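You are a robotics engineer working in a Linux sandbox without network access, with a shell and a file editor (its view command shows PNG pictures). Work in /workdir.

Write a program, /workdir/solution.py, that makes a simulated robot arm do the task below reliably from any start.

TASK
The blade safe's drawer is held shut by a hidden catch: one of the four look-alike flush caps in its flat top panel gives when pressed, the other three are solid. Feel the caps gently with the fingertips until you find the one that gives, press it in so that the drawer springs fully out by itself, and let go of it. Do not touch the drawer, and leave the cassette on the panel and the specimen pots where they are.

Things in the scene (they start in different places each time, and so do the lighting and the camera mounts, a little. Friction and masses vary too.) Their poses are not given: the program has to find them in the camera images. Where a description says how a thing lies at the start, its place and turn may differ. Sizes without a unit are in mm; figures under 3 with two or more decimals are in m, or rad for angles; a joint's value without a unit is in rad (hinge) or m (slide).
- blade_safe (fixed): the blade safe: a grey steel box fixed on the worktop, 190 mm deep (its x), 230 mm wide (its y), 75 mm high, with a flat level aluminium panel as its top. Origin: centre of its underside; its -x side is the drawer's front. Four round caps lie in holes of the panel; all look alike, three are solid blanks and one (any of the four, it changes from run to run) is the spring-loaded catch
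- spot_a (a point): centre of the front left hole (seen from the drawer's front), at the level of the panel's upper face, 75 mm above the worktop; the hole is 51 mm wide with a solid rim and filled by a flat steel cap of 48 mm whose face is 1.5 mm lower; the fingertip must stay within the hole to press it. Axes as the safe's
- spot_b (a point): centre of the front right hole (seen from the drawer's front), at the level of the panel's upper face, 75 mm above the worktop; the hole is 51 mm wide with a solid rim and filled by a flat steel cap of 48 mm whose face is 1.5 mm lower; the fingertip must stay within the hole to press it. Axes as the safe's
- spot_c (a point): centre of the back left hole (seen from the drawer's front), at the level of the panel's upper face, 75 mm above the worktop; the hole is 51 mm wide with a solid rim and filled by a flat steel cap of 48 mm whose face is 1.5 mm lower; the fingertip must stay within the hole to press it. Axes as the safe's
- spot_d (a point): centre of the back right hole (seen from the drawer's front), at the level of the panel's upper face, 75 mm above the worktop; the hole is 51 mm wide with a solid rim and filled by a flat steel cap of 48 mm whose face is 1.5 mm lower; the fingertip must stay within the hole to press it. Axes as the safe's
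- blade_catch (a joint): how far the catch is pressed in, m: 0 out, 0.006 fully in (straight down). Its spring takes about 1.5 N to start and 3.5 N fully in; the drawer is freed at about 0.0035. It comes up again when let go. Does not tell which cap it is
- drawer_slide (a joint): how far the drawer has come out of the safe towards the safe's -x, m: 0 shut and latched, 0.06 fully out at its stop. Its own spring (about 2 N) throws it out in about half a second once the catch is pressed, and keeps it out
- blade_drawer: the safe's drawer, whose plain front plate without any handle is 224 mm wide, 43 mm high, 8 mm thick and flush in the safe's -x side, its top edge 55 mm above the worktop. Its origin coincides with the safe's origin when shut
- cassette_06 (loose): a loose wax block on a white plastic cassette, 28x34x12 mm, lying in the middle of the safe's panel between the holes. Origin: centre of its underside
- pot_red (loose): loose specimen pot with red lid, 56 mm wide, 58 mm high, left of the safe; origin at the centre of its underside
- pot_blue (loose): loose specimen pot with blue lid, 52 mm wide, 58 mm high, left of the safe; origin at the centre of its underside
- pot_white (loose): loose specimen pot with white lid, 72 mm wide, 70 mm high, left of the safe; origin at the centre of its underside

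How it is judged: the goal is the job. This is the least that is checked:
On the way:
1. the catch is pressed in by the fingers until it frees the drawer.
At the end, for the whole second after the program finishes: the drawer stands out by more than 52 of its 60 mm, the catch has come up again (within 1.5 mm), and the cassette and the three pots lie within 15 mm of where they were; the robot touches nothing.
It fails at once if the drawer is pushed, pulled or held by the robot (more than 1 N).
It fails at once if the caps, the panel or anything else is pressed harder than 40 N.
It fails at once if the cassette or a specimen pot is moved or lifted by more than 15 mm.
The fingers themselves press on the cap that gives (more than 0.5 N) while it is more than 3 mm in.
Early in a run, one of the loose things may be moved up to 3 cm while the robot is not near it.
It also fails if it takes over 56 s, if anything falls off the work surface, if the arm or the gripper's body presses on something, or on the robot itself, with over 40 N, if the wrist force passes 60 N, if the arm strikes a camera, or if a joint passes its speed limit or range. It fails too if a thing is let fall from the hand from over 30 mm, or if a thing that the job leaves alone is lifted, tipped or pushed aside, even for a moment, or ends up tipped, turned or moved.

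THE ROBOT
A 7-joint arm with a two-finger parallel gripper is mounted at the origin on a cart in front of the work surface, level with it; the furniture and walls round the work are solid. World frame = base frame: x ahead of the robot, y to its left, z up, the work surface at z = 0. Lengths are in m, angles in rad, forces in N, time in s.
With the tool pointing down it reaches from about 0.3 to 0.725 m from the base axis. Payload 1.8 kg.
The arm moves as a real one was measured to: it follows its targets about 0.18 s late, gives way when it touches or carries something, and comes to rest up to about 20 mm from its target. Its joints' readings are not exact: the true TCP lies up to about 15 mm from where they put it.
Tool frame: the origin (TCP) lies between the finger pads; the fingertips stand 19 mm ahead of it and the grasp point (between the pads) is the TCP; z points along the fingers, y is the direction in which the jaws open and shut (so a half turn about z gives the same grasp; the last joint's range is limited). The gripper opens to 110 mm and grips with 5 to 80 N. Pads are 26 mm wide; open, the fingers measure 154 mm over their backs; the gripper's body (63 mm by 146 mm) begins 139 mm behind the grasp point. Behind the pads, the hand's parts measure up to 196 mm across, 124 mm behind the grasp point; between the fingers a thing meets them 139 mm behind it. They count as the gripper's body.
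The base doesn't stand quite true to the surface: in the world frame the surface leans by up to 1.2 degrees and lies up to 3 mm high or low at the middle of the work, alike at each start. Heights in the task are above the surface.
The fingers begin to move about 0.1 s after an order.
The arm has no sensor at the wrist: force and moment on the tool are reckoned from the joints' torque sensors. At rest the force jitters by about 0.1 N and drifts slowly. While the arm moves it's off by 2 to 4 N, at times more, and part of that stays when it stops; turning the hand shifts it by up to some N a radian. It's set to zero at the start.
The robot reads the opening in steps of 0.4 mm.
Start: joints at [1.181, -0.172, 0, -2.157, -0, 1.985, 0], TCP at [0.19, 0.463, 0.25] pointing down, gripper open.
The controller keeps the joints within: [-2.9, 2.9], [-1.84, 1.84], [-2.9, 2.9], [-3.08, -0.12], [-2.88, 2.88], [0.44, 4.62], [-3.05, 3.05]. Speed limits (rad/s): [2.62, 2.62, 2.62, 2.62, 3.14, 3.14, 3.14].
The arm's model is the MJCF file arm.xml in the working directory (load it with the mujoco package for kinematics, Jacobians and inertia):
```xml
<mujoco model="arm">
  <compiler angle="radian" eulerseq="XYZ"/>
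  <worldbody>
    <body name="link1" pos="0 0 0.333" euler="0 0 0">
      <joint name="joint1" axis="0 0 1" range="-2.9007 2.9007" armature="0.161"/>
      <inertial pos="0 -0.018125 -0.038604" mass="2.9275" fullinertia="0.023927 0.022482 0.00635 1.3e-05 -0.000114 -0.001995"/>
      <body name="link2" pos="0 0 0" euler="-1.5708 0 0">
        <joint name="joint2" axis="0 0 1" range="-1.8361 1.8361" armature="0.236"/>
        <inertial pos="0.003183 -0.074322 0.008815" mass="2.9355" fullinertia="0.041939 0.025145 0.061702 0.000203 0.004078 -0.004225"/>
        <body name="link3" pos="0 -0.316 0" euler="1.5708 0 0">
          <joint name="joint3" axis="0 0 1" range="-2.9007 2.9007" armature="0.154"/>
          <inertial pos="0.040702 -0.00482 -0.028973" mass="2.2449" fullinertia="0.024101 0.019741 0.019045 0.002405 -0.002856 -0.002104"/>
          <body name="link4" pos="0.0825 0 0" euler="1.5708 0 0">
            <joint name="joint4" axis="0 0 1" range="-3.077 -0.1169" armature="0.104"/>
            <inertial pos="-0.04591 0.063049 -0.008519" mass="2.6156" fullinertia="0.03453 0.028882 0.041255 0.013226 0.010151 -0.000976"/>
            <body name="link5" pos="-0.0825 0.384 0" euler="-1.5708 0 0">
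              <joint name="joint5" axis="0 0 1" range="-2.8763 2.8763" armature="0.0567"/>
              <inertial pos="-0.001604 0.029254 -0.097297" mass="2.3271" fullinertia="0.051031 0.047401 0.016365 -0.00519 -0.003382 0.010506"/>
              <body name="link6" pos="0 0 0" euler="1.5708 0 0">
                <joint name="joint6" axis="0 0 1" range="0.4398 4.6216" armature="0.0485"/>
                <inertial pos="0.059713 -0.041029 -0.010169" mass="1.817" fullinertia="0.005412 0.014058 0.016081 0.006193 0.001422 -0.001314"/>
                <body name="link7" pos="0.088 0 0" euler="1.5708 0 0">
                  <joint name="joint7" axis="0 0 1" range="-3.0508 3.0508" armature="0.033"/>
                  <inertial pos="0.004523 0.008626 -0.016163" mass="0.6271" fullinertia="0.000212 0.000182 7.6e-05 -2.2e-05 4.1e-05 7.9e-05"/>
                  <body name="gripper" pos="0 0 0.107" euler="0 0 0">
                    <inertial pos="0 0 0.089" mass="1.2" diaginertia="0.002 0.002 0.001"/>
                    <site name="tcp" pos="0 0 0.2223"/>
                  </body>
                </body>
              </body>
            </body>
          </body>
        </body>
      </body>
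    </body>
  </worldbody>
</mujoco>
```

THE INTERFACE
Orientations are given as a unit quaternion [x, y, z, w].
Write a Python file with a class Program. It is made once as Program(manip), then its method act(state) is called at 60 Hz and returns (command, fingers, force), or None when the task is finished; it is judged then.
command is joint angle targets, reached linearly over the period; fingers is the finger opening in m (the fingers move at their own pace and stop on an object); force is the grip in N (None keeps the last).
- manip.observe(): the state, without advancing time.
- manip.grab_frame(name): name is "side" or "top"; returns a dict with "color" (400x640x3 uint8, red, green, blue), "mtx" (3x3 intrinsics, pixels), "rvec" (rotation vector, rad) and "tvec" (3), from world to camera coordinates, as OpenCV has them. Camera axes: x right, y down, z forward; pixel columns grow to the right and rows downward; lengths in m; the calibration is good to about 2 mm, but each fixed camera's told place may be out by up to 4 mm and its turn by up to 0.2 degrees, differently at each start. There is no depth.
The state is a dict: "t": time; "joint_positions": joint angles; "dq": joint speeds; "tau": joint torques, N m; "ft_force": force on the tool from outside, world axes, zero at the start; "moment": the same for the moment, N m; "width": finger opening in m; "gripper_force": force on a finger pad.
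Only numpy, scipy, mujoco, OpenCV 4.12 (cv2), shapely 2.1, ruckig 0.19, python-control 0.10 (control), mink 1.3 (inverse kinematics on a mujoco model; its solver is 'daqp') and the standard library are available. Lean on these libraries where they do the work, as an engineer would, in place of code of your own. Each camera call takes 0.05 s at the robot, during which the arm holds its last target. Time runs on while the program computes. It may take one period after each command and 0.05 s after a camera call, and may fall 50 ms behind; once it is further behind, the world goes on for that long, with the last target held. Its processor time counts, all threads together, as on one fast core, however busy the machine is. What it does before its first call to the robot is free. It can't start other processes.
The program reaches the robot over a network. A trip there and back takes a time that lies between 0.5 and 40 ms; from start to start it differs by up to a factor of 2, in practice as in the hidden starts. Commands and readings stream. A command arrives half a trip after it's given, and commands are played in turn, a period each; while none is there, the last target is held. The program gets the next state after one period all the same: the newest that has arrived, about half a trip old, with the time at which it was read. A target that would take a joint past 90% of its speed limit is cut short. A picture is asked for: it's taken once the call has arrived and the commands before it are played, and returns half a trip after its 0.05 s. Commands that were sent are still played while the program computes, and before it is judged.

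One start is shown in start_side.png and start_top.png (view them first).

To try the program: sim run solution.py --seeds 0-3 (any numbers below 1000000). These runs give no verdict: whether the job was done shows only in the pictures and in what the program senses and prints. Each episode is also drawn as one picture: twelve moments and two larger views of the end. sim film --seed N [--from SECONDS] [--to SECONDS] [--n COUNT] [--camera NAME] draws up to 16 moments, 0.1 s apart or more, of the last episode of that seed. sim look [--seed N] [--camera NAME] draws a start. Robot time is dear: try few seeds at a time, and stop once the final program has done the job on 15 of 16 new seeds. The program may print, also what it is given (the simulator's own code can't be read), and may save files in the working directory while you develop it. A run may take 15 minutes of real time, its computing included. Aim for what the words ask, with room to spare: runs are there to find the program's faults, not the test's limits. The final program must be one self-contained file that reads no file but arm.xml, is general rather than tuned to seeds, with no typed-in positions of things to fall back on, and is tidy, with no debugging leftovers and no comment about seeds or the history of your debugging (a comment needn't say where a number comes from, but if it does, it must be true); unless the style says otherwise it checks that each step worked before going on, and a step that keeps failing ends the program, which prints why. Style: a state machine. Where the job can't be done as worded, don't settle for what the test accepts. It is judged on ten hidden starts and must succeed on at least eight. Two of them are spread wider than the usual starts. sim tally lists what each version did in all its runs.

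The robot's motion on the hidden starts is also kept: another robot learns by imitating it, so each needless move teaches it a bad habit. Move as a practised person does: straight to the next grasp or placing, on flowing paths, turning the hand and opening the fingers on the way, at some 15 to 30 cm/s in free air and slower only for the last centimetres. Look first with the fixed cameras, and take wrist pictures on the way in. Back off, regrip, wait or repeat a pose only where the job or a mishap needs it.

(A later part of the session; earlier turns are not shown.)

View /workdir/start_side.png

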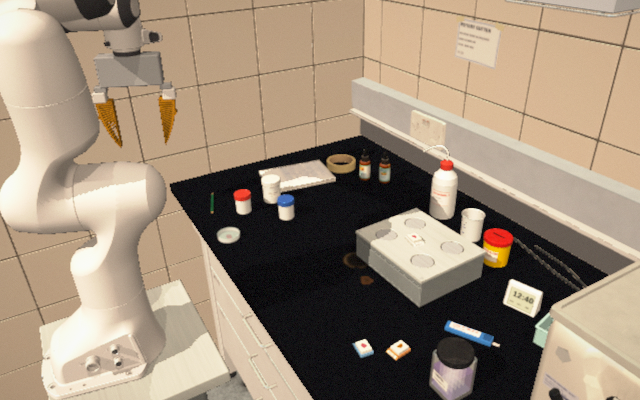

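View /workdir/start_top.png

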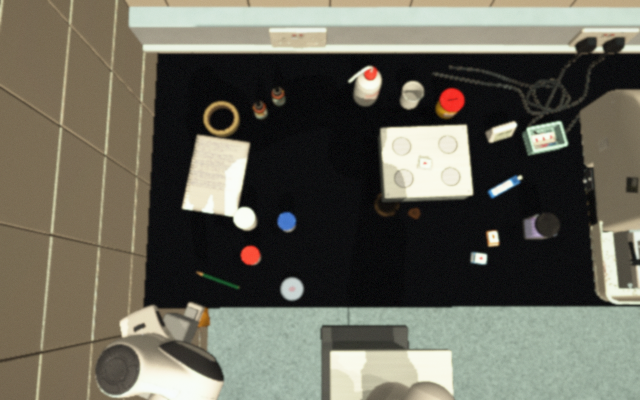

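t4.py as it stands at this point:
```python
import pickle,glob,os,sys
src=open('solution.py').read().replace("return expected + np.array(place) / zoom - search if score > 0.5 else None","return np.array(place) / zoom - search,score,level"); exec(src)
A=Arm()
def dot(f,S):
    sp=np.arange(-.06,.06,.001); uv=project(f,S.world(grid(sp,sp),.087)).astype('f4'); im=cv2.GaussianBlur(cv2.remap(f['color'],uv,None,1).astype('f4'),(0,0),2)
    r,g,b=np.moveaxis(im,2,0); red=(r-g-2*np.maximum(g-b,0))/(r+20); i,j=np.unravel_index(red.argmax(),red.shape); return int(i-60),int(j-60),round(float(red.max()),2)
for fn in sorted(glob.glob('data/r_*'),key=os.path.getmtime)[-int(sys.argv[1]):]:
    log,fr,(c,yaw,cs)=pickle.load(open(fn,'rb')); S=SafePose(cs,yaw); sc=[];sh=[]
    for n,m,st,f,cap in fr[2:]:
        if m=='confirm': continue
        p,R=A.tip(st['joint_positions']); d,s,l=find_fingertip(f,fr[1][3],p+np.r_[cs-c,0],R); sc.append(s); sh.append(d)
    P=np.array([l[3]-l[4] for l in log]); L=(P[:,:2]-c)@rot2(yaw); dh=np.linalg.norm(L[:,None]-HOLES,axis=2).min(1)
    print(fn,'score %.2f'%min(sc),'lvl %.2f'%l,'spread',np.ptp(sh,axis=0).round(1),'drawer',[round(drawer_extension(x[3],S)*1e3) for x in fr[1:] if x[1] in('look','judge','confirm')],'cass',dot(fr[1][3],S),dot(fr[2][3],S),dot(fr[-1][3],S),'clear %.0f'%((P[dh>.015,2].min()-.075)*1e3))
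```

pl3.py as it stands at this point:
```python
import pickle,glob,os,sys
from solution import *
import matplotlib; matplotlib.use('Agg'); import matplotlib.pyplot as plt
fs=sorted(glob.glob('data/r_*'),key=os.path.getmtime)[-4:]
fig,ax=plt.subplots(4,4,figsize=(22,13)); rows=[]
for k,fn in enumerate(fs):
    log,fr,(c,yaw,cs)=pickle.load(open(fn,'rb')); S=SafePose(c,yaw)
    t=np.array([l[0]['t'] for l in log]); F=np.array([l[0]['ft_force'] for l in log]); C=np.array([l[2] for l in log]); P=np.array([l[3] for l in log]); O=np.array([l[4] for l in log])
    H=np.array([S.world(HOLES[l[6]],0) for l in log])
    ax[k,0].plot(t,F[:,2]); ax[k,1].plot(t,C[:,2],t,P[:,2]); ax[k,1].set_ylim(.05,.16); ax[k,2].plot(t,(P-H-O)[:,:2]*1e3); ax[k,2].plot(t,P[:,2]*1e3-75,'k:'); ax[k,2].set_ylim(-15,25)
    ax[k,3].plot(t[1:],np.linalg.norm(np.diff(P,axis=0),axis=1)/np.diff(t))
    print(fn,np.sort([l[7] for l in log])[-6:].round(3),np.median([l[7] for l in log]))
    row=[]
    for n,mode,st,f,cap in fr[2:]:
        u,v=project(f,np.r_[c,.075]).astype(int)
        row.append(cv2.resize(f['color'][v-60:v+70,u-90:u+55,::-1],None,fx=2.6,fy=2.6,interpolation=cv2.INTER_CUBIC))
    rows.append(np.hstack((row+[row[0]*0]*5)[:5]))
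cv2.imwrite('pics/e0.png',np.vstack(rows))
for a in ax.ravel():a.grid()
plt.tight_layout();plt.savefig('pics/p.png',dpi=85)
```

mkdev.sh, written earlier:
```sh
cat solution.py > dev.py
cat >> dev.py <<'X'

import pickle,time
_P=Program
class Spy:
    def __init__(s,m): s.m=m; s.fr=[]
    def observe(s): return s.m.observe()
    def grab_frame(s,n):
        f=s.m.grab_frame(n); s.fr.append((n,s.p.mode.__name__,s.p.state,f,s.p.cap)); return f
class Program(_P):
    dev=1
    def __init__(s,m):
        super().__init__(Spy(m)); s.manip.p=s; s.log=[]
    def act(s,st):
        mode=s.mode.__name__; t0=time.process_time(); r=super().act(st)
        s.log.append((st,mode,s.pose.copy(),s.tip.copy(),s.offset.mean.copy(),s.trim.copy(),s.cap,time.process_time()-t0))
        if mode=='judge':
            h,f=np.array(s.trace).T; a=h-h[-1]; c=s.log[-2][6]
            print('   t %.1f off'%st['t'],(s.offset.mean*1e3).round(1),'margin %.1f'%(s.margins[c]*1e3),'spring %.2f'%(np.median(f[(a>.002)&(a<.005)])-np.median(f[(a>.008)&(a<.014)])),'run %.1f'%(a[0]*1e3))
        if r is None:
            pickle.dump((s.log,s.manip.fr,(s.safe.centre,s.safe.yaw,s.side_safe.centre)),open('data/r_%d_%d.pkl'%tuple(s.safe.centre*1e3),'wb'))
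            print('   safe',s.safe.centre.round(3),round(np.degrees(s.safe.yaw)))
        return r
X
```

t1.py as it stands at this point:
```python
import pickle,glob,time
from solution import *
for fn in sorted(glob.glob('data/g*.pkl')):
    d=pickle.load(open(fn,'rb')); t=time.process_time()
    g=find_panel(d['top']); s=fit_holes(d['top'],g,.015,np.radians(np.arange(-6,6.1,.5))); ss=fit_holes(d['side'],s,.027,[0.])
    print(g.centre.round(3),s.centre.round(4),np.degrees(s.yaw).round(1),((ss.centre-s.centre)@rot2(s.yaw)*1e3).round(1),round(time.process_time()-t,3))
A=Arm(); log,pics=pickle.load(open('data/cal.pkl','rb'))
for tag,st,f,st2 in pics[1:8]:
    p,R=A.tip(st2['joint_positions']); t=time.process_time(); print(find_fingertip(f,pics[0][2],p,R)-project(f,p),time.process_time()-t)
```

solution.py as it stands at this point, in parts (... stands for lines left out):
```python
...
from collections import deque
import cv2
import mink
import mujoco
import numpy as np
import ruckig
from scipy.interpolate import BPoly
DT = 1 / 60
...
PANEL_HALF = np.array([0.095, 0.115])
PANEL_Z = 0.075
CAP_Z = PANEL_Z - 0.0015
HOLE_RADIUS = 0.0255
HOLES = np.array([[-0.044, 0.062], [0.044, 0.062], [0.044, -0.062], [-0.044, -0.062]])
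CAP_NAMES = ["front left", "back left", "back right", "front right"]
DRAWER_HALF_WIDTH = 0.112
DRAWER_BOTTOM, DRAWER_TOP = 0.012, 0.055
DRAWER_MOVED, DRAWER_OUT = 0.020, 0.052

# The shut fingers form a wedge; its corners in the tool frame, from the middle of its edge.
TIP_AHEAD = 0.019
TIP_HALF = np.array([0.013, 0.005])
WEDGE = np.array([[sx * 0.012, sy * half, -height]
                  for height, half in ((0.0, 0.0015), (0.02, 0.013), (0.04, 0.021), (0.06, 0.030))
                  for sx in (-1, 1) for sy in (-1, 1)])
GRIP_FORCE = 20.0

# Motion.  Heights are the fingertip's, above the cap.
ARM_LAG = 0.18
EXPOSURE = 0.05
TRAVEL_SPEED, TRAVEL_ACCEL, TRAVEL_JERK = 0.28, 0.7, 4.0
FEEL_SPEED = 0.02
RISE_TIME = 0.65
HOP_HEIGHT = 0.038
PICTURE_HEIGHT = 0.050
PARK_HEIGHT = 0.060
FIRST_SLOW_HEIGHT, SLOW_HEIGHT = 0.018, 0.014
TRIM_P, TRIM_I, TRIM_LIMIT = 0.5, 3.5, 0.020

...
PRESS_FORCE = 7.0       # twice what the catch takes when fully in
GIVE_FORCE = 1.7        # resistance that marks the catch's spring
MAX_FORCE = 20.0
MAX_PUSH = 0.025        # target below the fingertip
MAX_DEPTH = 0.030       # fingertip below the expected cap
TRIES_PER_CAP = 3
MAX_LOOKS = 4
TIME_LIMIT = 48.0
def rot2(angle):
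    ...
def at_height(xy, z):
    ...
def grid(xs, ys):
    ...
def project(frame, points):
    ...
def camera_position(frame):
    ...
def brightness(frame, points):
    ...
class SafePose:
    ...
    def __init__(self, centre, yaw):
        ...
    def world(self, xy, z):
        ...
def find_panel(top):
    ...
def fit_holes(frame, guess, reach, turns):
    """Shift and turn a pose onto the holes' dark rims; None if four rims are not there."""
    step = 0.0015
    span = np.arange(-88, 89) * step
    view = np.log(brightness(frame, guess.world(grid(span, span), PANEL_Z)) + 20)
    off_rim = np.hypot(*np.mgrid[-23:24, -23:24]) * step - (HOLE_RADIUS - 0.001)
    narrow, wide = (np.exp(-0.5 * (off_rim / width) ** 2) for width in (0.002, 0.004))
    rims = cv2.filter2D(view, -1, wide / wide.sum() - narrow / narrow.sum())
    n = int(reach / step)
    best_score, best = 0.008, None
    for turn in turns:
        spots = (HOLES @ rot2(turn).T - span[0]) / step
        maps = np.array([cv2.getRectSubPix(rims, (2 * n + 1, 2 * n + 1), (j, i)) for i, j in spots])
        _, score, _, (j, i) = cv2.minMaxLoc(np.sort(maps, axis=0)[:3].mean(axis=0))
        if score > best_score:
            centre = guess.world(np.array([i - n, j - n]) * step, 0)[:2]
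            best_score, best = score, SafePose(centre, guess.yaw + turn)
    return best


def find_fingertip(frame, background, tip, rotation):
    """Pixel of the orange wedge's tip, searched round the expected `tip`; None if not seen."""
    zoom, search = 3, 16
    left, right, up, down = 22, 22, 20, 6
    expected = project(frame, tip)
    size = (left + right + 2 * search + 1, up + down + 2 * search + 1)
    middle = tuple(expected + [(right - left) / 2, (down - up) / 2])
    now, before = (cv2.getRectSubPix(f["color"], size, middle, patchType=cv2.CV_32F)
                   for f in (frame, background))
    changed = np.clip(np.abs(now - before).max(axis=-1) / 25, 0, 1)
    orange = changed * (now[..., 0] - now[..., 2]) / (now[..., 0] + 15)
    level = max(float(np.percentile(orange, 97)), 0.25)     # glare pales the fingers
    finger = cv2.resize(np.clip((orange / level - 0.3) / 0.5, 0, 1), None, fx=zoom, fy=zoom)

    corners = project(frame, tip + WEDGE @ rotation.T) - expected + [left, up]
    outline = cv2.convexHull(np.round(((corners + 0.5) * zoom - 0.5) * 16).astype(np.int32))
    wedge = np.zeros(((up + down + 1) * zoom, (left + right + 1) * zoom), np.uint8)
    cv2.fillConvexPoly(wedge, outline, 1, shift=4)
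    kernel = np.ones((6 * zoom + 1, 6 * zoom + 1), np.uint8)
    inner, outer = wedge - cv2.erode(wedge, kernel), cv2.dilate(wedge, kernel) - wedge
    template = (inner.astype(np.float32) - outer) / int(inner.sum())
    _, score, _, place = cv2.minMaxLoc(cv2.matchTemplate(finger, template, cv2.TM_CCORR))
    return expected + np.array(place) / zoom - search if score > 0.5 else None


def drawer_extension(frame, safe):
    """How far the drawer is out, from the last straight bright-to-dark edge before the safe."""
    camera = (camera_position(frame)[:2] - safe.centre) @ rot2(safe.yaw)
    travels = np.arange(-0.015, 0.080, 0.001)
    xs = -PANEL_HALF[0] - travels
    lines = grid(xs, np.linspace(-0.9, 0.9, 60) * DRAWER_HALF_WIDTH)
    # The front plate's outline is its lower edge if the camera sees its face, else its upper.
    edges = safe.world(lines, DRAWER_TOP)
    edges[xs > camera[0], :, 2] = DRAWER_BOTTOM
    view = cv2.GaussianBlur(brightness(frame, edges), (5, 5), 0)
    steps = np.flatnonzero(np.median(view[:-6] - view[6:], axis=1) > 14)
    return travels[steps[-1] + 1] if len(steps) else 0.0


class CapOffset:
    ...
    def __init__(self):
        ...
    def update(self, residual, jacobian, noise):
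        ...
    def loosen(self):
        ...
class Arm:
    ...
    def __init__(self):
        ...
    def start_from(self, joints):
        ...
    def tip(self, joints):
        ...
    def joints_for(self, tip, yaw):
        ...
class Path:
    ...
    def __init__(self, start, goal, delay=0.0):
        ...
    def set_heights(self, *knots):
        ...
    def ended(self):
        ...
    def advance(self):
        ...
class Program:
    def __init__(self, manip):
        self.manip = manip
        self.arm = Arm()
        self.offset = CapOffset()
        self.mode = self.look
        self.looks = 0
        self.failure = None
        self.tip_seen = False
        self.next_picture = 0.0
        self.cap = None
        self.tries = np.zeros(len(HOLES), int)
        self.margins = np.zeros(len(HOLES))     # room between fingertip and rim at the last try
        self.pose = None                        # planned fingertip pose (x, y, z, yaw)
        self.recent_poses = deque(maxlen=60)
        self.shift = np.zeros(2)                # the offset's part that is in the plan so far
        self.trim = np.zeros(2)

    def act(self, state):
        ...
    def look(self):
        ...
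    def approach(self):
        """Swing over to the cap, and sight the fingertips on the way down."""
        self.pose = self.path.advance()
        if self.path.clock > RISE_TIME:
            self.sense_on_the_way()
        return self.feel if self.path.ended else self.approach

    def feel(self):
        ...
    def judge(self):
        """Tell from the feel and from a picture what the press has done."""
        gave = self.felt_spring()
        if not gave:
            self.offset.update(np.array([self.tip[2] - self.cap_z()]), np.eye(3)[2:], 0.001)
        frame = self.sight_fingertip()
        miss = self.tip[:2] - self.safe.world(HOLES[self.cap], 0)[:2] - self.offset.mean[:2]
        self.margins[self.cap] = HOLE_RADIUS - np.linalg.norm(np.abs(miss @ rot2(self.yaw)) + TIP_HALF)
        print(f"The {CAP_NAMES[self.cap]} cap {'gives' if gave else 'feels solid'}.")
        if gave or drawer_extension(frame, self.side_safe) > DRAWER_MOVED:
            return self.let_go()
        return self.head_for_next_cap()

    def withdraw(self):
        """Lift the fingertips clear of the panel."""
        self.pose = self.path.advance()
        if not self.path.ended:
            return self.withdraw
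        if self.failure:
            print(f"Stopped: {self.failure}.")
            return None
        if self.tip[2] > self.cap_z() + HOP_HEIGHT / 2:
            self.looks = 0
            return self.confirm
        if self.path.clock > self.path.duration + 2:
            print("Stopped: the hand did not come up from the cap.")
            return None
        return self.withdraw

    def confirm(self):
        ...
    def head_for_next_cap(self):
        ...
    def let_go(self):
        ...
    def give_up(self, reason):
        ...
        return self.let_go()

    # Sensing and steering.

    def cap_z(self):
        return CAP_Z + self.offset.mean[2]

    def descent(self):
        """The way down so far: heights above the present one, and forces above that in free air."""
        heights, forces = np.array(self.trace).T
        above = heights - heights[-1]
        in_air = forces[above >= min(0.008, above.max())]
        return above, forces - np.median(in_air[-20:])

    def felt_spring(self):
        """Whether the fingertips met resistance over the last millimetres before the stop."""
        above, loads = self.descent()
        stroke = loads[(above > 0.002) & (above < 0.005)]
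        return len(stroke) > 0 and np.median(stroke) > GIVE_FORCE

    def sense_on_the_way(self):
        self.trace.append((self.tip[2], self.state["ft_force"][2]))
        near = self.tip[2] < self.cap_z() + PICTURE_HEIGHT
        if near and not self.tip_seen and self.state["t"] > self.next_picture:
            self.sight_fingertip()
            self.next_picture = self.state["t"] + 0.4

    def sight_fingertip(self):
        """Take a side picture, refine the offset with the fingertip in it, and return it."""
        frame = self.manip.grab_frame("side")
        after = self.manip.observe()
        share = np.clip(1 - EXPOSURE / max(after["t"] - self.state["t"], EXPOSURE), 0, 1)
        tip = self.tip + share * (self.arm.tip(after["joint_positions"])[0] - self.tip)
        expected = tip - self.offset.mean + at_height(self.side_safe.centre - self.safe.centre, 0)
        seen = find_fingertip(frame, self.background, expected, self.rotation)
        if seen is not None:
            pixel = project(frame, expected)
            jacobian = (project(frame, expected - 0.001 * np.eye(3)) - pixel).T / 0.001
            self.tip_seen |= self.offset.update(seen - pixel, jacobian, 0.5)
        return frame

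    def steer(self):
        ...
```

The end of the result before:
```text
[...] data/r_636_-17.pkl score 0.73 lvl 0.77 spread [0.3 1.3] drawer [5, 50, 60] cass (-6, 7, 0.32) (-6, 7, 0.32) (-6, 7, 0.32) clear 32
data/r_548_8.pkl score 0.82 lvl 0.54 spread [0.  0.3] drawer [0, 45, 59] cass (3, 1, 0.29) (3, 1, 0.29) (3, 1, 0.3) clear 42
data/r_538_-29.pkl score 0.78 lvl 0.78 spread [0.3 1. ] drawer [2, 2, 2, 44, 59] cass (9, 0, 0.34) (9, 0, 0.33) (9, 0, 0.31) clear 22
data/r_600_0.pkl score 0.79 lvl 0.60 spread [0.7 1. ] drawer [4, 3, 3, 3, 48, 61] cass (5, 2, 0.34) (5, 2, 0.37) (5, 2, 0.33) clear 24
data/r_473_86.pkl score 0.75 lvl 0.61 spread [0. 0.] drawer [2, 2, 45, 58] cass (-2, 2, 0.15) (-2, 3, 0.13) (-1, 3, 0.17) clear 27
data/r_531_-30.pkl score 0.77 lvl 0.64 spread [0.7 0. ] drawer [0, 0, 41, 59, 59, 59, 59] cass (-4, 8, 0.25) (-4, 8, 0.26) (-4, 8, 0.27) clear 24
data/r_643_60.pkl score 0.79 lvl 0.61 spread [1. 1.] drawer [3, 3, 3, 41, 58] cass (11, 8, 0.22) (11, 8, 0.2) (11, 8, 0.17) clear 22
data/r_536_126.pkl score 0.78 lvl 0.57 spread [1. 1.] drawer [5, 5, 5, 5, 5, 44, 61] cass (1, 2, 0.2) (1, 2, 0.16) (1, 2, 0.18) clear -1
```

```bash
cd /workdir; python - <<'E'
import pickle,glob
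src=open('solution.py').read().replace("best_score, best = 0.008, None","best_score, best = -1, None").replace("guess.yaw + turn)\n    return best","guess.yaw + turn)\n    return best,best_score"); exec(src)
for fn in sorted(glob.glob('data/g*.pkl')):
    d=pickle.load(open(fn,'rb')); T=np.radians(np.arange(-6,6.1,.5))
    g=find_panel(d['top']); s,a=fit_holes(d['top'],g,.015,T); ss,b=fit_holes(d['side'],s,.027,[0.])
    print('%.3f %.3f'%(a,b),'wrong: pad %.3f, turned %.3f'%(fit_holes(d['top'],SafePose((.6,.5),0),.015,T)[1],fit_holes(d['top'],SafePose(g.centre,g.yaw+.8),.015,T)[1]))
E
sh mkdev.sh; sim run dev.py --seeds 100-103; python t4.py 4; python pl3.py
```

View /workdir/pics/p.png

```text
0.031 0.020 wrong: pad 0.011, turned 0.002
0.029 0.028 wrong: pad 0.011, turned 0.001
0.030 0.027 wrong: pad 0.010, turned 0.001
0.024 0.019 wrong: pad 0.011, turned 0.001
0.026 0.026 wrong: pad 0.011, turned 0.001
0.025 0.034 wrong: pad 0.010, turned 0.001
0.033 0.030 wrong: pad 0.012, turned 0.001
0.023 0.027 wrong: pad 0.008, turned 0.001
0.022 0.018 wrong: pad 0.011, turned 0.001
0.026 0.022 wrong: pad 0.007, turned 0.001
0.026 0.028 wrong: pad 0.010, turned 0.001
0.029 0.020 wrong: pad 0.011, turned 0.002
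seed 100: ran (8.9 s)
  peaks (forces smoothed over 0.04 s; joint_speed as a share of its limit): {'wrist_N': 10.48, 'joint_speed': 0.22}
  printed:
    The front left cap feels solid.
       t 3.6 off [ 6.8 -2.6  3.6] margin 8.2 spring 0.58
    The back left cap gives.
       t 6.7 off [ 6.8 -2.6  3.6] margin 10.2 spring 3.53
    Done: the drawer stands out by 58 mm.
       safe [0.509 0.15 ] -2
seed 101: ran (9.97 s)
  peaks (forces smoothed over 0.04 s; joint_speed as a share of its limit): {'wrist_N': 10.58, 'joint_speed': 0.25}
  printed:
    The front left cap feels solid.
       t 4.6 off [  5.1 -11.2   1.4] margin 7.5 spring -0.22
    The back left cap gives.
       t 7.7 off [  5.1 -11.2   1.4] margin 9.9 spring 2.69
    Done: the drawer stands out by 59 mm.
       safe [ 0.606 -0.092] -6
seed 102: ran (12.86 s)
  peaks (forces smoothed over 0.04 s; joint_speed as a share of its limit): {'wrist_N': 10.6, 'joint_speed': 0.23}
  printed:
    The front left cap feels solid.
       t 4.4 off [  1.8 -11.1   2.2] margin 6.8 spring 0.14
    The back left cap feels solid.
       t 7.3 off [  2.3 -12.5   2.3] margin 9.2 spring 0.12
    The back right cap gives.
       t 10.6 off [  1.1 -13.4   1.1] margin 11.0 spring 2.89
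    Done: the drawer stands out by 61 mm.
       safe [ 0.603 -0.03 ] -36
seed 103: ran (12.09 s)
  peaks (forces smoothed over 0.04 s; joint_speed as a share of its limit): {'wrist_N': 9.86, 'joint_speed': 0.23}
  printed:
    The front left cap feels solid.
       t 3.8 off [  7.1 -17.1   2.9] margin 5.4 spring 0.48
    The back left cap feels solid.
       t 6.7 off [  6.  -17.7   3.5] margin 11.1 spring 0.31
    The back right cap gives.
       t 9.9 off [  6.  -17.7   3.5] margin 11.2 spring 2.70
    Done: the drawer stands out by 60 mm.
       safe [0.567 0.104] 12
seed 100 drawn, picture: /workdir/pics/film_31_100.png
seed 101 drawn, picture: /workdir/pics/film_31_101.png
seed 102 drawn, picture: /workdir/pics/film_31_102.png
seed 103 drawn, picture: /workdir/pics/film_31_103.png
4 run
data/r_606_-91.pkl score 0.79 lvl 0.74 spread [1.  1.3] drawer [2, 2, 45, 59] cass (-11, 2, 0.34) (-11, 2, 0.33) (-11, 2, 0.33) clear 28
data/r_602_-30.pkl score 0.73 lvl 0.52 spread [1. 2.] drawer [6, 5, 5, 48, 61] cass (2, 1, 0.29) (2, 1, 0.26) (2, 1, 0.27) clear 24
data/r_508_150.pkl score 0.78 lvl 0.74 spread [0.3 0.7] drawer [2, 2, 41, 58] cass (-1, 4, 0.18) (-1, 4, 0.18) (-1, 4, 0.21) clear 28
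data/r_567_104.pkl score 0.81 lvl 0.51 spread [0.7 0.3] drawer [5, 6, 5, 46, 60] cass (10, 3, 0.2) (10, 3, 0.23) (10, 3, 0.28) clear 25
data/r_606_-91.pkl [0.002 0.006 0.008 0.01  0.012 0.082] 0.0
data/r_602_-30.pkl [0.009 0.011 0.013 0.014 0.017 0.126] 0.0
data/r_508_150.pkl [0.002 0.007 0.009 0.011 0.017 0.089] 0.0
data/r_567_104.pkl [0.005 0.008 0.009 0.012 0.018 0.118] 0.0
```

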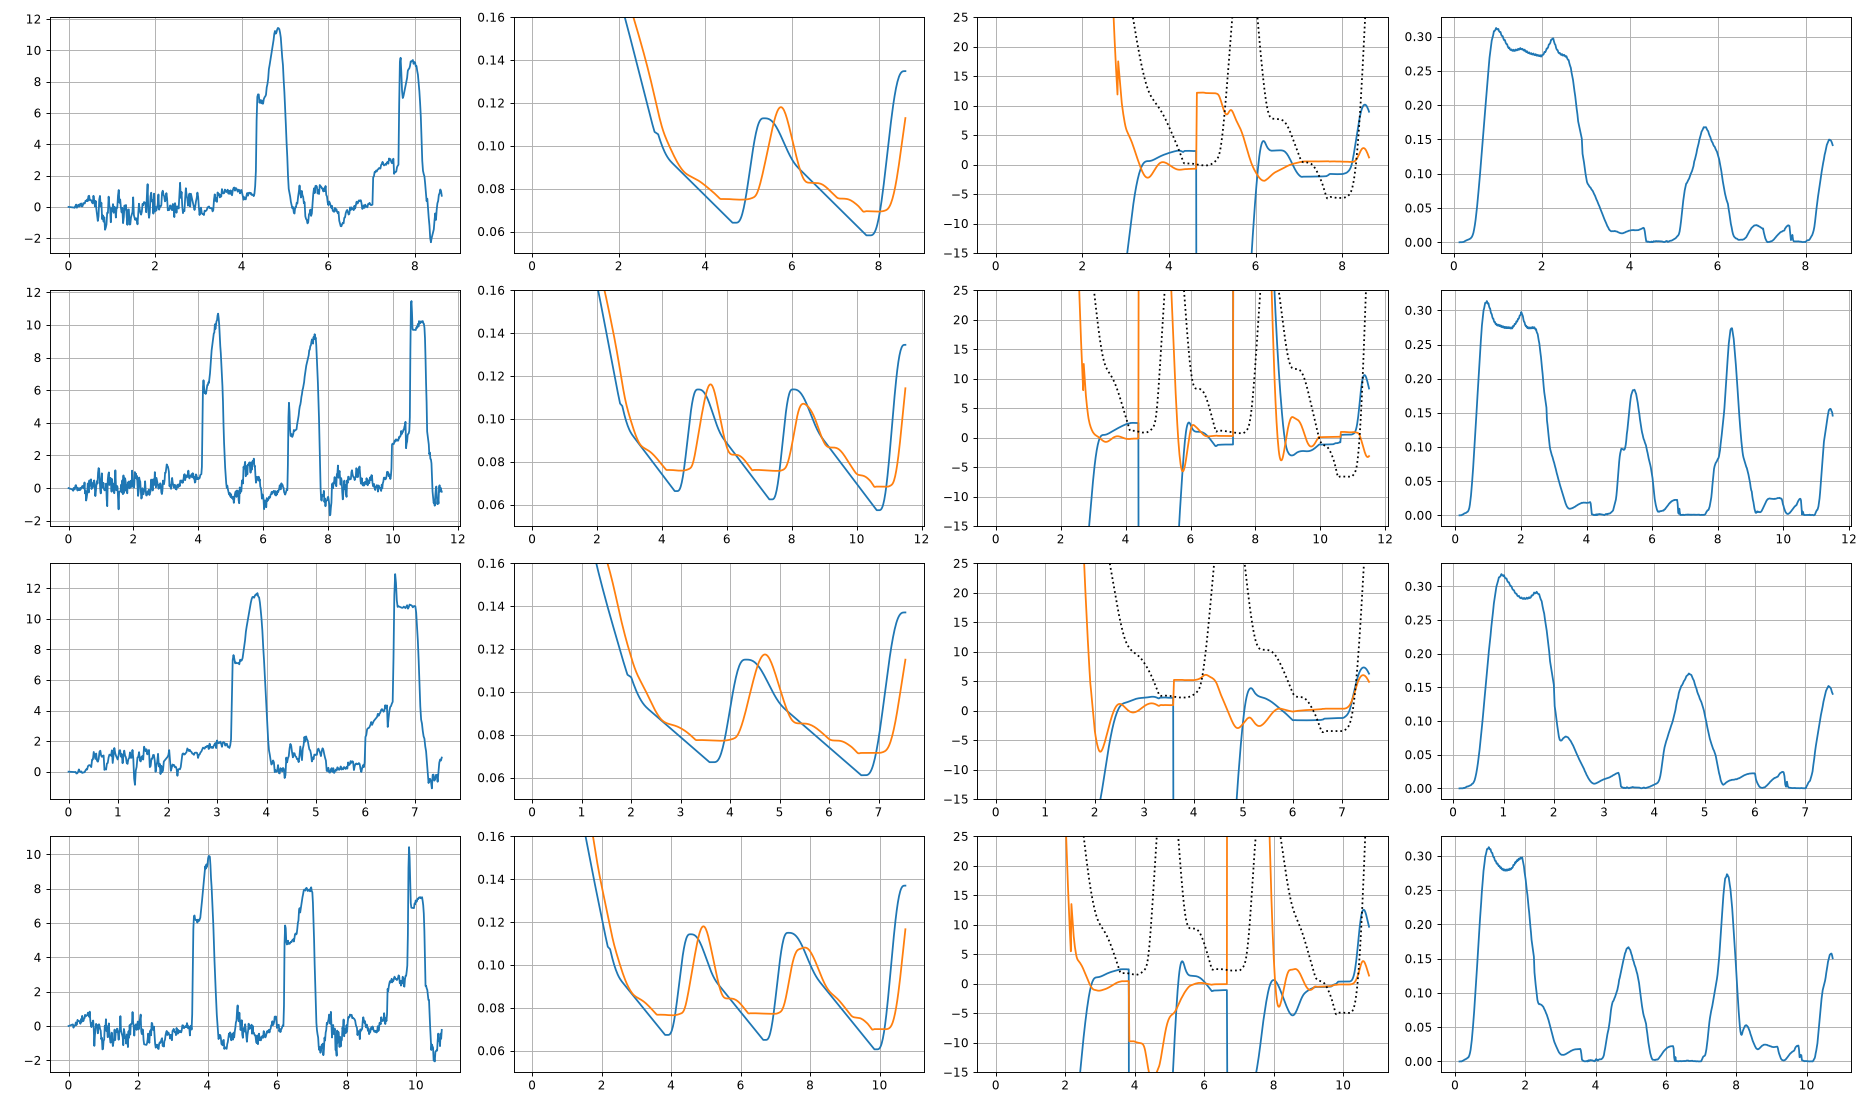

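```bash
cd /workdir; python - <<'E'
s=open('solution.py').read()
s=s.replace("best_score, best = 0.008, None","best_score, best = MIN_RIM_CONTRAST, None")
s=s.replace('''GRIP_FORCE = 20.0
''','''GRIP_FORCE = 20.0
SHUT_WIDTH = 0.004

# Vision.
MIN_RIM_CONTRAST = 0.012
MIN_WEDGE_MATCH = 0.5
MIN_EDGE_STEP = 14      # grey levels
''').replace("score > 0.5 else","score > MIN_WEDGE_MATCH else").replace("axis=1) > 14)","axis=1) > MIN_EDGE_STEP)")
s=s.replace('''        return self.feel if self.path.ended else self.approach
''','''        if not self.path.ended:
            return self.approach
        if self.state["width"] > SHUT_WIDTH:
            return self.give_up("the fingers did not shut")
        if np.linalg.norm(self.off_centre()) > HOLE_RADIUS:
            return self.give_up("the hand did not arrive over the cap")
        return self.feel
''')
s=s.replace('''        miss = self.tip[:2] - self.safe.world(HOLES[self.cap], 0)[:2] - self.offset.mean[:2]
        self.margins[self.cap] = HOLE_RADIUS - np.linalg.norm(np.abs(miss @ rot2(self.yaw)) + TIP_HALF)
''','''        self.margins[self.cap] = HOLE_RADIUS - np.linalg.norm(np.abs(self.off_centre()) + TIP_HALF)
''')
s=s.replace('''    def descent(self):''','''    def off_centre(self):
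        """The fingertip's place in the hole, along and across the wedge's edge."""
        centre = self.safe.world(HOLES[self.cap], 0) + self.offset.mean
        return (self.tip - centre)[:2] @ rot2(self.yaw)

    def descent(self):''')
s=s.replace('''        self.looks = 0
        self.failure = None
''','''        self.state = self.tip = self.rotation = None
        self.safe = self.side_safe = None       # as the top and the side camera see it
        self.background = None                  # side picture without the hand
        self.yaw = None
        self.path = None
        self.trace = []                         # (height, vertical force) on the way down
        self.looks = 0
        self.failure = None
''')
s=s.replace('''    def sense_on_the_way(self):
''','''    def sense_on_the_way(self):
        """Note height and force; near the cap, take pictures until the fingertip has been seen."""
''')
s=s.replace('''and return it."""
        frame = self.manip.grab_frame("side")''','''and return the picture."""
        frame = self.manip.grab_frame("side")''').replace("Take a side picture, refine the offset with the fingertip in it, and return the picture.","Take and return a side picture, refining the offset with the fingertip in it.")
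s=s.replace("None if four rims are not there","None if the rims are not there")
open('solution.py','w').write(s)
E
cat solution.py; sim run solution.py --seeds 200-207
```

```text
"""Open the blade safe: feel its four caps and press in the one that gives.

The top camera finds the safe.  The side camera sees the holes and the fingertips in
the same picture, which takes out the errors of the joint readings and of the camera
poses; it also shows whether the drawer is out.

LOOK -> APPROACH -> FEEL -> (solid)  APPROACH the next cap
                         -> (gives)  WITHDRAW -> CONFIRM -> DONE
"""
from collections import deque

import cv2
import mink
import mujoco
import numpy as np
import ruckig
from scipy.interpolate import BPoly

DT = 1 / 60

# The safe, in its own frame.  The holes are listed round the panel from the front left.
PANEL_HALF = np.array([0.095, 0.115])
PANEL_Z = 0.075
CAP_Z = PANEL_Z - 0.0015
HOLE_RADIUS = 0.0255
HOLES = np.array([[-0.044, 0.062], [0.044, 0.062], [0.044, -0.062], [-0.044, -0.062]])
CAP_NAMES = ["front left", "back left", "back right", "front right"]
DRAWER_HALF_WIDTH = 0.112
DRAWER_BOTTOM, DRAWER_TOP = 0.012, 0.055
DRAWER_MOVED, DRAWER_OUT = 0.020, 0.052

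# The shut fingers form a wedge; its corners in the tool frame, from the middle of its edge.
TIP_AHEAD = 0.019
TIP_HALF = np.array([0.013, 0.005])
WEDGE = np.array([[sx * 0.012, sy * half, -height]
                  for height, half in ((0.0, 0.0015), (0.02, 0.013), (0.04, 0.021), (0.06, 0.030))
                  for sx in (-1, 1) for sy in (-1, 1)])
GRIP_FORCE = 20.0
SHUT_WIDTH = 0.004

# Vision.
MIN_RIM_CONTRAST = 0.012
MIN_WEDGE_MATCH = 0.5
MIN_EDGE_STEP = 14      # grey levels

# Motion.  Heights are the fingertip's, above the cap.
ARM_LAG = 0.18
EXPOSURE = 0.05
TRAVEL_SPEED, TRAVEL_ACCEL, TRAVEL_JERK = 0.28, 0.7, 4.0
FEEL_SPEED = 0.02
RISE_TIME = 0.65
HOP_HEIGHT = 0.038
PICTURE_HEIGHT = 0.050
PARK_HEIGHT = 0.060
FIRST_SLOW_HEIGHT, SLOW_HEIGHT = 0.018, 0.014
TRIM_P, TRIM_I, TRIM_LIMIT = 0.5, 3.5, 0.020

# Feeling.
PRESS_FORCE = 7.0       # twice what the catch takes when fully in
GIVE_FORCE = 1.7        # resistance that marks the catch's spring
MAX_FORCE = 20.0
MAX_PUSH = 0.025        # target below the fingertip
MAX_DEPTH = 0.030       # fingertip below the expected cap
TRIES_PER_CAP = 3
MAX_LOOKS = 4
TIME_LIMIT = 48.0


def rot2(angle):
    c, s = np.cos(angle), np.sin(angle)
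    return np.array([[c, -s], [s, c]])


def at_height(xy, z):
    return np.concatenate([xy, np.full(np.shape(xy)[:-1] + (1,), z)], axis=-1)


def grid(xs, ys):
    return np.stack(np.meshgrid(xs, ys, indexing="ij"), axis=-1)


# ---------------------------------------------------------------------------- vision

def project(frame, points):
    """Pixels (column, row) of world points."""
    rotation = cv2.Rodrigues(np.asarray(frame["rvec"], float))[0]
    rays = (points @ rotation.T + np.ravel(frame["tvec"])) @ np.transpose(frame["mtx"])
    return rays[..., :2] / rays[..., 2:]


def camera_position(frame):
    return -cv2.Rodrigues(np.asarray(frame["rvec"], float))[0].T @ np.ravel(frame["tvec"])


def brightness(frame, points):
    """The picture's grey values at a two-dimensional array of world points."""
    grey = cv2.cvtColor(frame["color"], cv2.COLOR_RGB2GRAY).astype(np.float32)
    return cv2.remap(grey, project(frame, points).astype(np.float32), None, cv2.INTER_LINEAR)


class SafePose:
    """Where one camera sees the safe."""

    def __init__(self, centre, yaw):
        self.centre, self.yaw = np.asarray(centre), yaw

    def world(self, xy, z):
        return at_height(self.centre + xy @ rot2(self.yaw).T, z)


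def find_panel(top):
    """Rough pose of the bright, panel-sized rectangle within the arm's reach."""
    step, margin = 0.005, 0.015
    xs, ys = np.arange(0.2, 0.95, step), np.arange(-0.55, 0.55, step)
    bright = np.clip((brightness(top, at_height(grid(xs, ys), PANEL_Z)) - 60) / 80, 0, 1)
    span = np.arange(-34, 35) * step
    best_score, best = -np.inf, None
    for yaw in np.radians(np.arange(-88, 90, 4)):
        outside = (np.abs(grid(span, span) @ rot2(yaw)) - PANEL_HALF).max(axis=-1)
        panel, border = outside < 0, (outside >= 0) & (outside < margin)
        template = (panel / panel.sum() - border / border.sum()).astype(np.float32)
        _, score, _, (j, i) = cv2.minMaxLoc(cv2.matchTemplate(bright, template, cv2.TM_CCORR))
        if score > best_score:
            best_score, best = score, SafePose((xs[i] - span[0], ys[j] - span[0]), yaw)
    return best


def fit_holes(frame, guess, reach, turns):
    """Shift and turn a pose onto the holes' dark rims; None if the rims are not there."""
    step = 0.0015
    span = np.arange(-88, 89) * step
    view = np.log(brightness(frame, guess.world(grid(span, span), PANEL_Z)) + 20)
    off_rim = np.hypot(*np.mgrid[-23:24, -23:24]) * step - (HOLE_RADIUS - 0.001)
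    narrow, wide = (np.exp(-0.5 * (off_rim / width) ** 2) for width in (0.002, 0.004))
    rims = cv2.filter2D(view, -1, wide / wide.sum() - narrow / narrow.sum())
    n = int(reach / step)
    best_score, best = MIN_RIM_CONTRAST, None
    for turn in turns:
        spots = (HOLES @ rot2(turn).T - span[0]) / step
        maps = np.array([cv2.getRectSubPix(rims, (2 * n + 1, 2 * n + 1), (j, i)) for i, j in spots])
        _, score, _, (j, i) = cv2.minMaxLoc(np.sort(maps, axis=0)[:3].mean(axis=0))
        if score > best_score:
            centre = guess.world(np.array([i - n, j - n]) * step, 0)[:2]
            best_score, best = score, SafePose(centre, guess.yaw + turn)
    return best


def find_fingertip(frame, background, tip, rotation):
    """Pixel of the orange wedge's tip, searched round the expected `tip`; None if not seen."""
    zoom, search = 3, 16
    left, right, up, down = 22, 22, 20, 6
    expected = project(frame, tip)
    size = (left + right + 2 * search + 1, up + down + 2 * search + 1)
    middle = tuple(expected + [(right - left) / 2, (down - up) / 2])
    now, before = (cv2.getRectSubPix(f["color"], size, middle, patchType=cv2.CV_32F)
                   for f in (frame, background))
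    changed = np.clip(np.abs(now - before).max(axis=-1) / 25, 0, 1)
    orange = changed * (now[..., 0] - now[..., 2]) / (now[..., 0] + 15)
    level = max(float(np.percentile(orange, 97)), 0.25)     # glare pales the fingers
    finger = cv2.resize(np.clip((orange / level - 0.3) / 0.5, 0, 1), None, fx=zoom, fy=zoom)

    corners = project(frame, tip + WEDGE @ rotation.T) - expected + [left, up]
    outline = cv2.convexHull(np.round(((corners + 0.5) * zoom - 0.5) * 16).astype(np.int32))
    wedge = np.zeros(((up + down + 1) * zoom, (left + right + 1) * zoom), np.uint8)
    cv2.fillConvexPoly(wedge, outline, 1, shift=4)
    kernel = np.ones((6 * zoom + 1, 6 * zoom + 1), np.uint8)
    inner, outer = wedge - cv2.erode(wedge, kernel), cv2.dilate(wedge, kernel) - wedge
    template = (inner.astype(np.float32) - outer) / int(inner.sum())
    _, score, _, place = cv2.minMaxLoc(cv2.matchTemplate(finger, template, cv2.TM_CCORR))
    return expected + np.array(place) / zoom - search if score > MIN_WEDGE_MATCH else None


def drawer_extension(frame, safe):
    """How far the drawer is out, from the last straight bright-to-dark edge before the safe."""
    camera = (camera_position(frame)[:2] - safe.centre) @ rot2(safe.yaw)
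    travels = np.arange(-0.015, 0.080, 0.001)
    xs = -PANEL_HALF[0] - travels
    lines = grid(xs, np.linspace(-0.9, 0.9, 60) * DRAWER_HALF_WIDTH)
    # The front plate's outline is its lower edge if the camera sees its face, else its upper.
    edges = safe.world(lines, DRAWER_TOP)
    edges[xs > camera[0], :, 2] = DRAWER_BOTTOM
    view = cv2.GaussianBlur(brightness(frame, edges), (5, 5), 0)
    steps = np.flatnonzero(np.median(view[:-6] - view[6:], axis=1) > MIN_EDGE_STEP)
    return travels[steps[-1] + 1] if len(steps) else 0.0


class CapOffset:
    """Kalman estimate of what to add to the top camera's cap positions for the joint readings."""

    def __init__(self):
        self.mean = np.zeros(3)
        self.cov = np.diag([0.010, 0.010, 0.004]) ** 2

    def update(self, residual, jacobian, noise):
        """Take in a measurement, unless it is an outlier; returns whether it was taken."""
        spread = jacobian @ self.cov @ jacobian.T + noise ** 2 * np.eye(len(residual))
        if residual @ np.linalg.solve(spread, residual) > 25:
            return False
        gain = self.cov @ jacobian.T @ np.linalg.inv(spread)
        self.mean = self.mean + gain @ residual
        self.cov = self.cov - gain @ jacobian @ self.cov
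        return True

    def loosen(self):
        """The offset differs a little from cap to cap."""
        self.cov = self.cov + 0.002 ** 2 * np.eye(3)


# ---------------------------------------------------------------------------- motion

class Arm:
    """Kinematics of the fingertip, the middle of the shut fingers' edge."""

    def __init__(self):
        model = mujoco.MjModel.from_xml_path("arm.xml")
        self.reading, self.target = mink.Configuration(model), mink.Configuration(model)
        self.hand = mink.FrameTask("tcp", "site", position_cost=1.0, orientation_cost=0.5)
        self.posture = mink.PostureTask(model, cost=0.01)
        self.limits = [mink.ConfigurationLimit(model, min_distance_from_limits=0.05)]

    def start_from(self, joints):
        self.target.update(joints)
        self.posture.set_target(joints)

    def tip(self, joints):
        self.reading.update(np.asarray(joints))
        pose = self.reading.get_transform_frame_to_world("tcp", "site")
        rotation = pose.rotation().as_matrix()
        return pose.translation() + TIP_AHEAD * rotation[:, 2], rotation

    def joints_for(self, tip, yaw):
        down = mink.SO3.from_z_radians(yaw) @ mink.SO3.from_x_radians(np.pi)
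        self.hand.set_target(mink.SE3.from_rotation_and_translation(down, tip + [0, 0, TIP_AHEAD]))
        velocity = mink.solve_ik(self.target, [self.hand, self.posture], DT, "daqp",
                                 damping=1e-4, limits=self.limits)
        self.target.integrate_inplace(velocity, DT)
        return self.target.q.copy()


class Path:
    """A pose (x, y, z, yaw) over time: a straight line in plan, under a smooth height profile."""

    def __init__(self, start, goal, delay=0.0):
        self.start, self.goal, self.delay = start.copy(), goal.copy(), delay
        self.length = max(np.linalg.norm(goal[:2] - start[:2]), 1e-4)
        request = ruckig.InputParameter(1)
        request.target_position = [self.length]
        request.max_velocity = [TRAVEL_SPEED]
        request.max_acceleration = [TRAVEL_ACCEL]
        request.max_jerk = [TRAVEL_JERK]
        self.line = ruckig.Trajectory(1)
        ruckig.Ruckig(1).calculate(request, self.line)
        self.arrival = delay + self.line.duration
        self.clock = 0.0

    def set_heights(self, *knots):
        """Knots are (time, height, vertical speed); the last speed is kept afterwards."""
        knots = ((0.0, self.start[2], 0.0),) + knots
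        self.height = BPoly.from_derivatives([k[0] for k in knots], [[z, v, 0] for _, z, v in knots])
        self.duration, _, self.end_speed = knots[-1]

    @property
    def ended(self):
        return self.clock >= self.duration

    def advance(self):
        self.clock += DT
        along = self.line.at_time(np.clip(self.clock - self.delay, 0, self.line.duration))[0][0]
        pose = self.start + (self.goal - self.start) * along / self.length
        pose[2] = (self.height(min(self.clock, self.duration))
                   + self.end_speed * max(self.clock - self.duration, 0))
        return pose


# --------------------------------------------------------------------------- program

class Program:
    def __init__(self, manip):
        self.manip = manip
        self.arm = Arm()
        self.offset = CapOffset()
        self.mode = self.look
        self.state = self.tip = self.rotation = None
        self.safe = self.side_safe = None       # as the top and the side camera see it
        self.background = None                  # side picture without the hand
        self.yaw = None
        self.path = None
        self.trace = []                         # (height, vertical force) on the way down
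        self.looks = 0
        self.failure = None
        self.tip_seen = False
        self.next_picture = 0.0
        self.cap = None
        self.tries = np.zeros(len(HOLES), int)
        self.margins = np.zeros(len(HOLES))     # room between fingertip and rim at the last try
        self.pose = None                        # planned fingertip pose (x, y, z, yaw)
        self.recent_poses = deque(maxlen=60)
        self.shift = np.zeros(2)                # the offset's part that is in the plan so far
        self.trim = np.zeros(2)

    def act(self, state):
        self.state = state
        self.tip, self.rotation = self.arm.tip(state["joint_positions"])
        if self.pose is None:
            self.pose = np.append(self.tip, np.arctan2(self.rotation[1, 0], self.rotation[0, 0]))
            self.arm.start_from(np.array(state["joint_positions"]))
        self.mode = self.mode()
        if self.mode is None:
            return None
        return self.arm.joints_for(self.steer(), self.pose[3]), 0.0, GRIP_FORCE

    # States: each returns the next one, or None to end the program.

    def look(self):
        """Find the safe and its holes in both cameras."""
        top = self.manip.grab_frame("top")
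        self.background = self.manip.grab_frame("side")
        self.safe = fit_holes(top, find_panel(top), 0.015, np.radians(np.arange(-6, 6.1, 0.5)))
        self.side_safe = self.safe and fit_holes(self.background, self.safe, 0.027, [0.0])
        if self.side_safe is None:
            self.looks += 1
            if self.looks < MAX_LOOKS:
                return self.look
            print("Stopped: the safe's four holes were not found in the pictures.")
            return None
        # The wedge's thin side goes along the side camera's line of sight, which is
        # the direction that this camera measures worst.
        sight = self.safe.centre - camera_position(self.background)[:2]
        self.yaw = np.arctan2(sight[1], sight[0]) - np.pi / 2
        return self.head_for_next_cap()

    def approach(self):
        """Swing over to the cap, and sight the fingertips on the way down."""
        self.pose = self.path.advance()
        if self.path.clock > RISE_TIME:
            self.sense_on_the_way()
        if not self.path.ended:
            return self.approach
        if self.state["width"] > SHUT_WIDTH:
            return self.give_up("the fingers did not shut")
        if np.linalg.norm(self.off_centre()) > HOLE_RADIUS:
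            return self.give_up("the hand did not arrive over the cap")
        return self.feel

    def feel(self):
        """Sink slowly until the fingertips rest on something firm."""
        self.pose = self.path.advance()
        self.sense_on_the_way()
        above, loads = self.descent()
        load, stalled = loads[-3:].mean(), above[-7] < 0.0007
        if ((stalled and load > PRESS_FORCE) or load > MAX_FORCE
                or self.tip[2] - self.pose[2] > MAX_PUSH):
            return self.judge
        if self.tip[2] < self.cap_z() - MAX_DEPTH:
            return self.give_up("nothing was felt where the cap should be")
        return self.feel

    def judge(self):
        """Tell from the feel and from a picture what the press has done."""
        gave = self.felt_spring()
        if not gave:
            self.offset.update(np.array([self.tip[2] - self.cap_z()]), np.eye(3)[2:], 0.001)
        frame = self.sight_fingertip()
        self.margins[self.cap] = HOLE_RADIUS - np.linalg.norm(np.abs(self.off_centre()) + TIP_HALF)
        print(f"The {CAP_NAMES[self.cap]} cap {'gives' if gave else 'feels solid'}.")
        if gave or drawer_extension(frame, self.side_safe) > DRAWER_MOVED:
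            return self.let_go()
        return self.head_for_next_cap()

    def withdraw(self):
        """Lift the fingertips clear of the panel."""
        self.pose = self.path.advance()
        if not self.path.ended:
            return self.withdraw
        if self.failure:
            print(f"Stopped: {self.failure}.")
            return None
        if self.tip[2] > self.cap_z() + HOP_HEIGHT / 2:
            self.looks = 0
            return self.confirm
        if self.path.clock > self.path.duration + 2:
            print("Stopped: the hand did not come up from the cap.")
            return None
        return self.withdraw

    def confirm(self):
        """Check that the drawer stands fully out."""
        extension = drawer_extension(self.manip.grab_frame("side"), self.side_safe)
        if extension > DRAWER_OUT:
            print(f"Done: the drawer stands out by {extension * 1000:.0f} mm.")
            return None
        self.looks += 1
        if self.looks < MAX_LOOKS:
            return self.confirm
        if extension > DRAWER_MOVED:
            print(f"Stopped: the drawer is free but seen only {extension * 1000:.0f} mm out.")
            return None
        return self.head_for_next_cap()

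    # Transitions.

    def head_for_next_cap(self):
        """Untried caps come in turn; after them, the one that was hit worst."""
        self.cap = min(range(len(HOLES)), key=lambda i: (self.tries[i], self.margins[i]))
        if self.tries[self.cap] >= TRIES_PER_CAP or self.state["t"] > TIME_LIMIT:
            return self.give_up("no cap has freed the drawer")
        goal = np.append(self.safe.world(HOLES[self.cap], 0), self.yaw)
        z = self.cap_z()
        if not self.tries.any():
            self.path = Path(self.pose, goal)
            arrival = self.path.arrival
            self.path.set_heights((arrival - 0.35, z + PICTURE_HEIGHT + 0.005, -0.08),
                                  (arrival + 0.3, z + FIRST_SLOW_HEIGHT, -FEEL_SPEED))
        else:
            self.offset.loosen()
            self.path = Path(self.pose, goal, delay=0.28)
            arrival = max(self.path.arrival, 1.0)
            self.path.set_heights((RISE_TIME, z + HOP_HEIGHT, 0.0),
                                  (arrival + 0.3, z + SLOW_HEIGHT, -FEEL_SPEED))
        self.tries[self.cap] += 1
        self.trace = []
        return self.approach

    def let_go(self):
        self.path = Path(self.pose, self.pose)
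        self.path.set_heights((0.8, max(self.pose[2], self.cap_z() + PARK_HEIGHT), 0.0))
        return self.withdraw

    def give_up(self, reason):
        self.failure = reason
        return self.let_go()

    # Sensing and steering.

    def cap_z(self):
        return CAP_Z + self.offset.mean[2]

    def off_centre(self):
        """The fingertip's place in the hole, along and across the wedge's edge."""
        centre = self.safe.world(HOLES[self.cap], 0) + self.offset.mean
        return (self.tip - centre)[:2] @ rot2(self.yaw)

    def descent(self):
        """The way down so far: heights above the present one, and forces above that in free air."""
        heights, forces = np.array(self.trace).T
        above = heights - heights[-1]
        in_air = forces[above >= min(0.008, above.max())]
        return above, forces - np.median(in_air[-20:])

    def felt_spring(self):
        """Whether the fingertips met resistance over the last millimetres before the stop."""
        above, loads = self.descent()
        stroke = loads[(above > 0.002) & (above < 0.005)]
        return len(stroke) > 0 and np.median(stroke) > GIVE_FORCE

    def sense_on_the_way(self):
        """Note height and force; near the cap, take pictures until the fingertip has been seen."""
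        self.trace.append((self.tip[2], self.state["ft_force"][2]))
        near = self.tip[2] < self.cap_z() + PICTURE_HEIGHT
        if near and not self.tip_seen and self.state["t"] > self.next_picture:
            self.sight_fingertip()
            self.next_picture = self.state["t"] + 0.4

    def sight_fingertip(self):
        """Take and return a side picture, refining the offset with the fingertip in it."""
        frame = self.manip.grab_frame("side")
        after = self.manip.observe()
        share = np.clip(1 - EXPOSURE / max(after["t"] - self.state["t"], EXPOSURE), 0, 1)
        tip = self.tip + share * (self.arm.tip(after["joint_positions"])[0] - self.tip)
        expected = tip - self.offset.mean + at_height(self.side_safe.centre - self.safe.centre, 0)
        seen = find_fingertip(frame, self.background, expected, self.rotation)
        if seen is not None:
            pixel = project(frame, expected)
            jacobian = (project(frame, expected - 0.001 * np.eye(3)) - pixel).T / 0.001
            self.tip_seen |= self.offset.update(seen - pixel, jacobian, 0.5)
        return frame

    def steer(self):
        """The fingertip's target: the plan, the offset, and feedback against joint friction."""
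        self.shift += (self.offset.mean[:2] - self.shift) * DT / 0.1
        wanted = self.pose[:2] + self.shift
        self.recent_poses.append((self.state["t"], *wanted))
        times, xs, ys = np.array(self.recent_poses).T
        then = self.state["t"] - ARM_LAG
        due = np.array([np.interp(then, times, xs), np.interp(then, times, ys)])
        speed = np.linalg.norm(wanted - due) / ARM_LAG
        error = (due - self.tip[:2]) * np.exp(-(speed / 0.08) ** 2)
        self.trim = np.clip(self.trim + TRIM_I * error * DT, -TRIM_LIMIT, TRIM_LIMIT)
        return np.append(wanted + self.trim + TRIM_P * error, self.pose[2])
seed 200: ran (8.95 s)
  peaks (forces smoothed over 0.04 s; joint_speed as a share of its limit): {'wrist_N': 9.38, 'joint_speed': 0.21}
  printed:
    The front left cap feels solid.
    The back left cap gives.
    Done: the drawer stands out by 60 mm.
seed 201: ran (15.37 s)
  peaks (forces smoothed over 0.04 s; joint_speed as a share of its limit): {'wrist_N': 10.58, 'joint_speed': 0.28}
  printed:
    The front left cap feels solid.
    The back left cap feels solid.
    The back right cap feels solid.
    The front right cap gives.
    Done: the drawer stands out by 59 mm.
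seed 202: ran (15.34 s)
  peaks (forces smoothed over 0.04 s; joint_speed as a share of its limit): {'wrist_N': 12.03, 'joint_speed': 0.22}
  printed:
    The front left cap feels solid.
    The back left cap feels solid.
    The back right cap feels solid.
    The front right cap gives.
    Done: the drawer stands out by 60 mm.
seed 203: ran (6.27 s)
  peaks (forces smoothed over 0.04 s; joint_speed as a share of its limit): {'wrist_N': 9.29, 'joint_speed': 0.2}
  printed:
    The front left cap gives.
    Done: the drawer stands out by 61 mm.
seed 204: ran (9.0 s)
  peaks (forces smoothed over 0.04 s; joint_speed as a share of its limit): {'wrist_N': 10.27, 'joint_speed': 0.21}
  printed:
    The front left cap feels solid.
    The back left cap gives.
    Done: the drawer stands out by 60 mm.
seed 205: ran (1.77 s)
  peaks (forces smoothed over 0.04 s; joint_speed as a share of its limit): {'wrist_N': 0.06, 'joint_speed': 0.0}
  printed:
    Stopped: the safe's four holes were not found in the pictures.
seed 206: ran (12.59 s)
  peaks (forces smoothed over 0.04 s; joint_speed as a share of its limit): {'wrist_N': 10.39, 'joint_speed': 0.25}
  printed:
    The front left cap feels solid.
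    The back left cap feels solid.
    The back right cap gives.
    Done: the drawer stands out by 59 mm.
seed 207: ran (7.02 s)
  peaks (forces smoothed over 0.04 s; joint_speed as a share of its limit): {'wrist_N': 9.84, 'joint_speed': 0.2}
  printed:
    The front left cap gives.
    Done: the drawer stands out by 58 mm.
seed 200 drawn, picture: /workdir/pics/film_39_200.png
seed 201 drawn, picture: /workdir/pics/film_39_201.png
seed 202 drawn, picture: /workdir/pics/film_39_202.png
seed 203 drawn, picture: /workdir/pics/film_39_203.png
seed 204 drawn, picture: /workdir/pics/film_39_204.png
seed 205 drawn, picture: /workdir/pics/film_39_205.png
seed 206 drawn, picture: /workdir/pics/film_39_206.png
seed 207 drawn, picture: /workdir/pics/film_39_207.png
8 run
```

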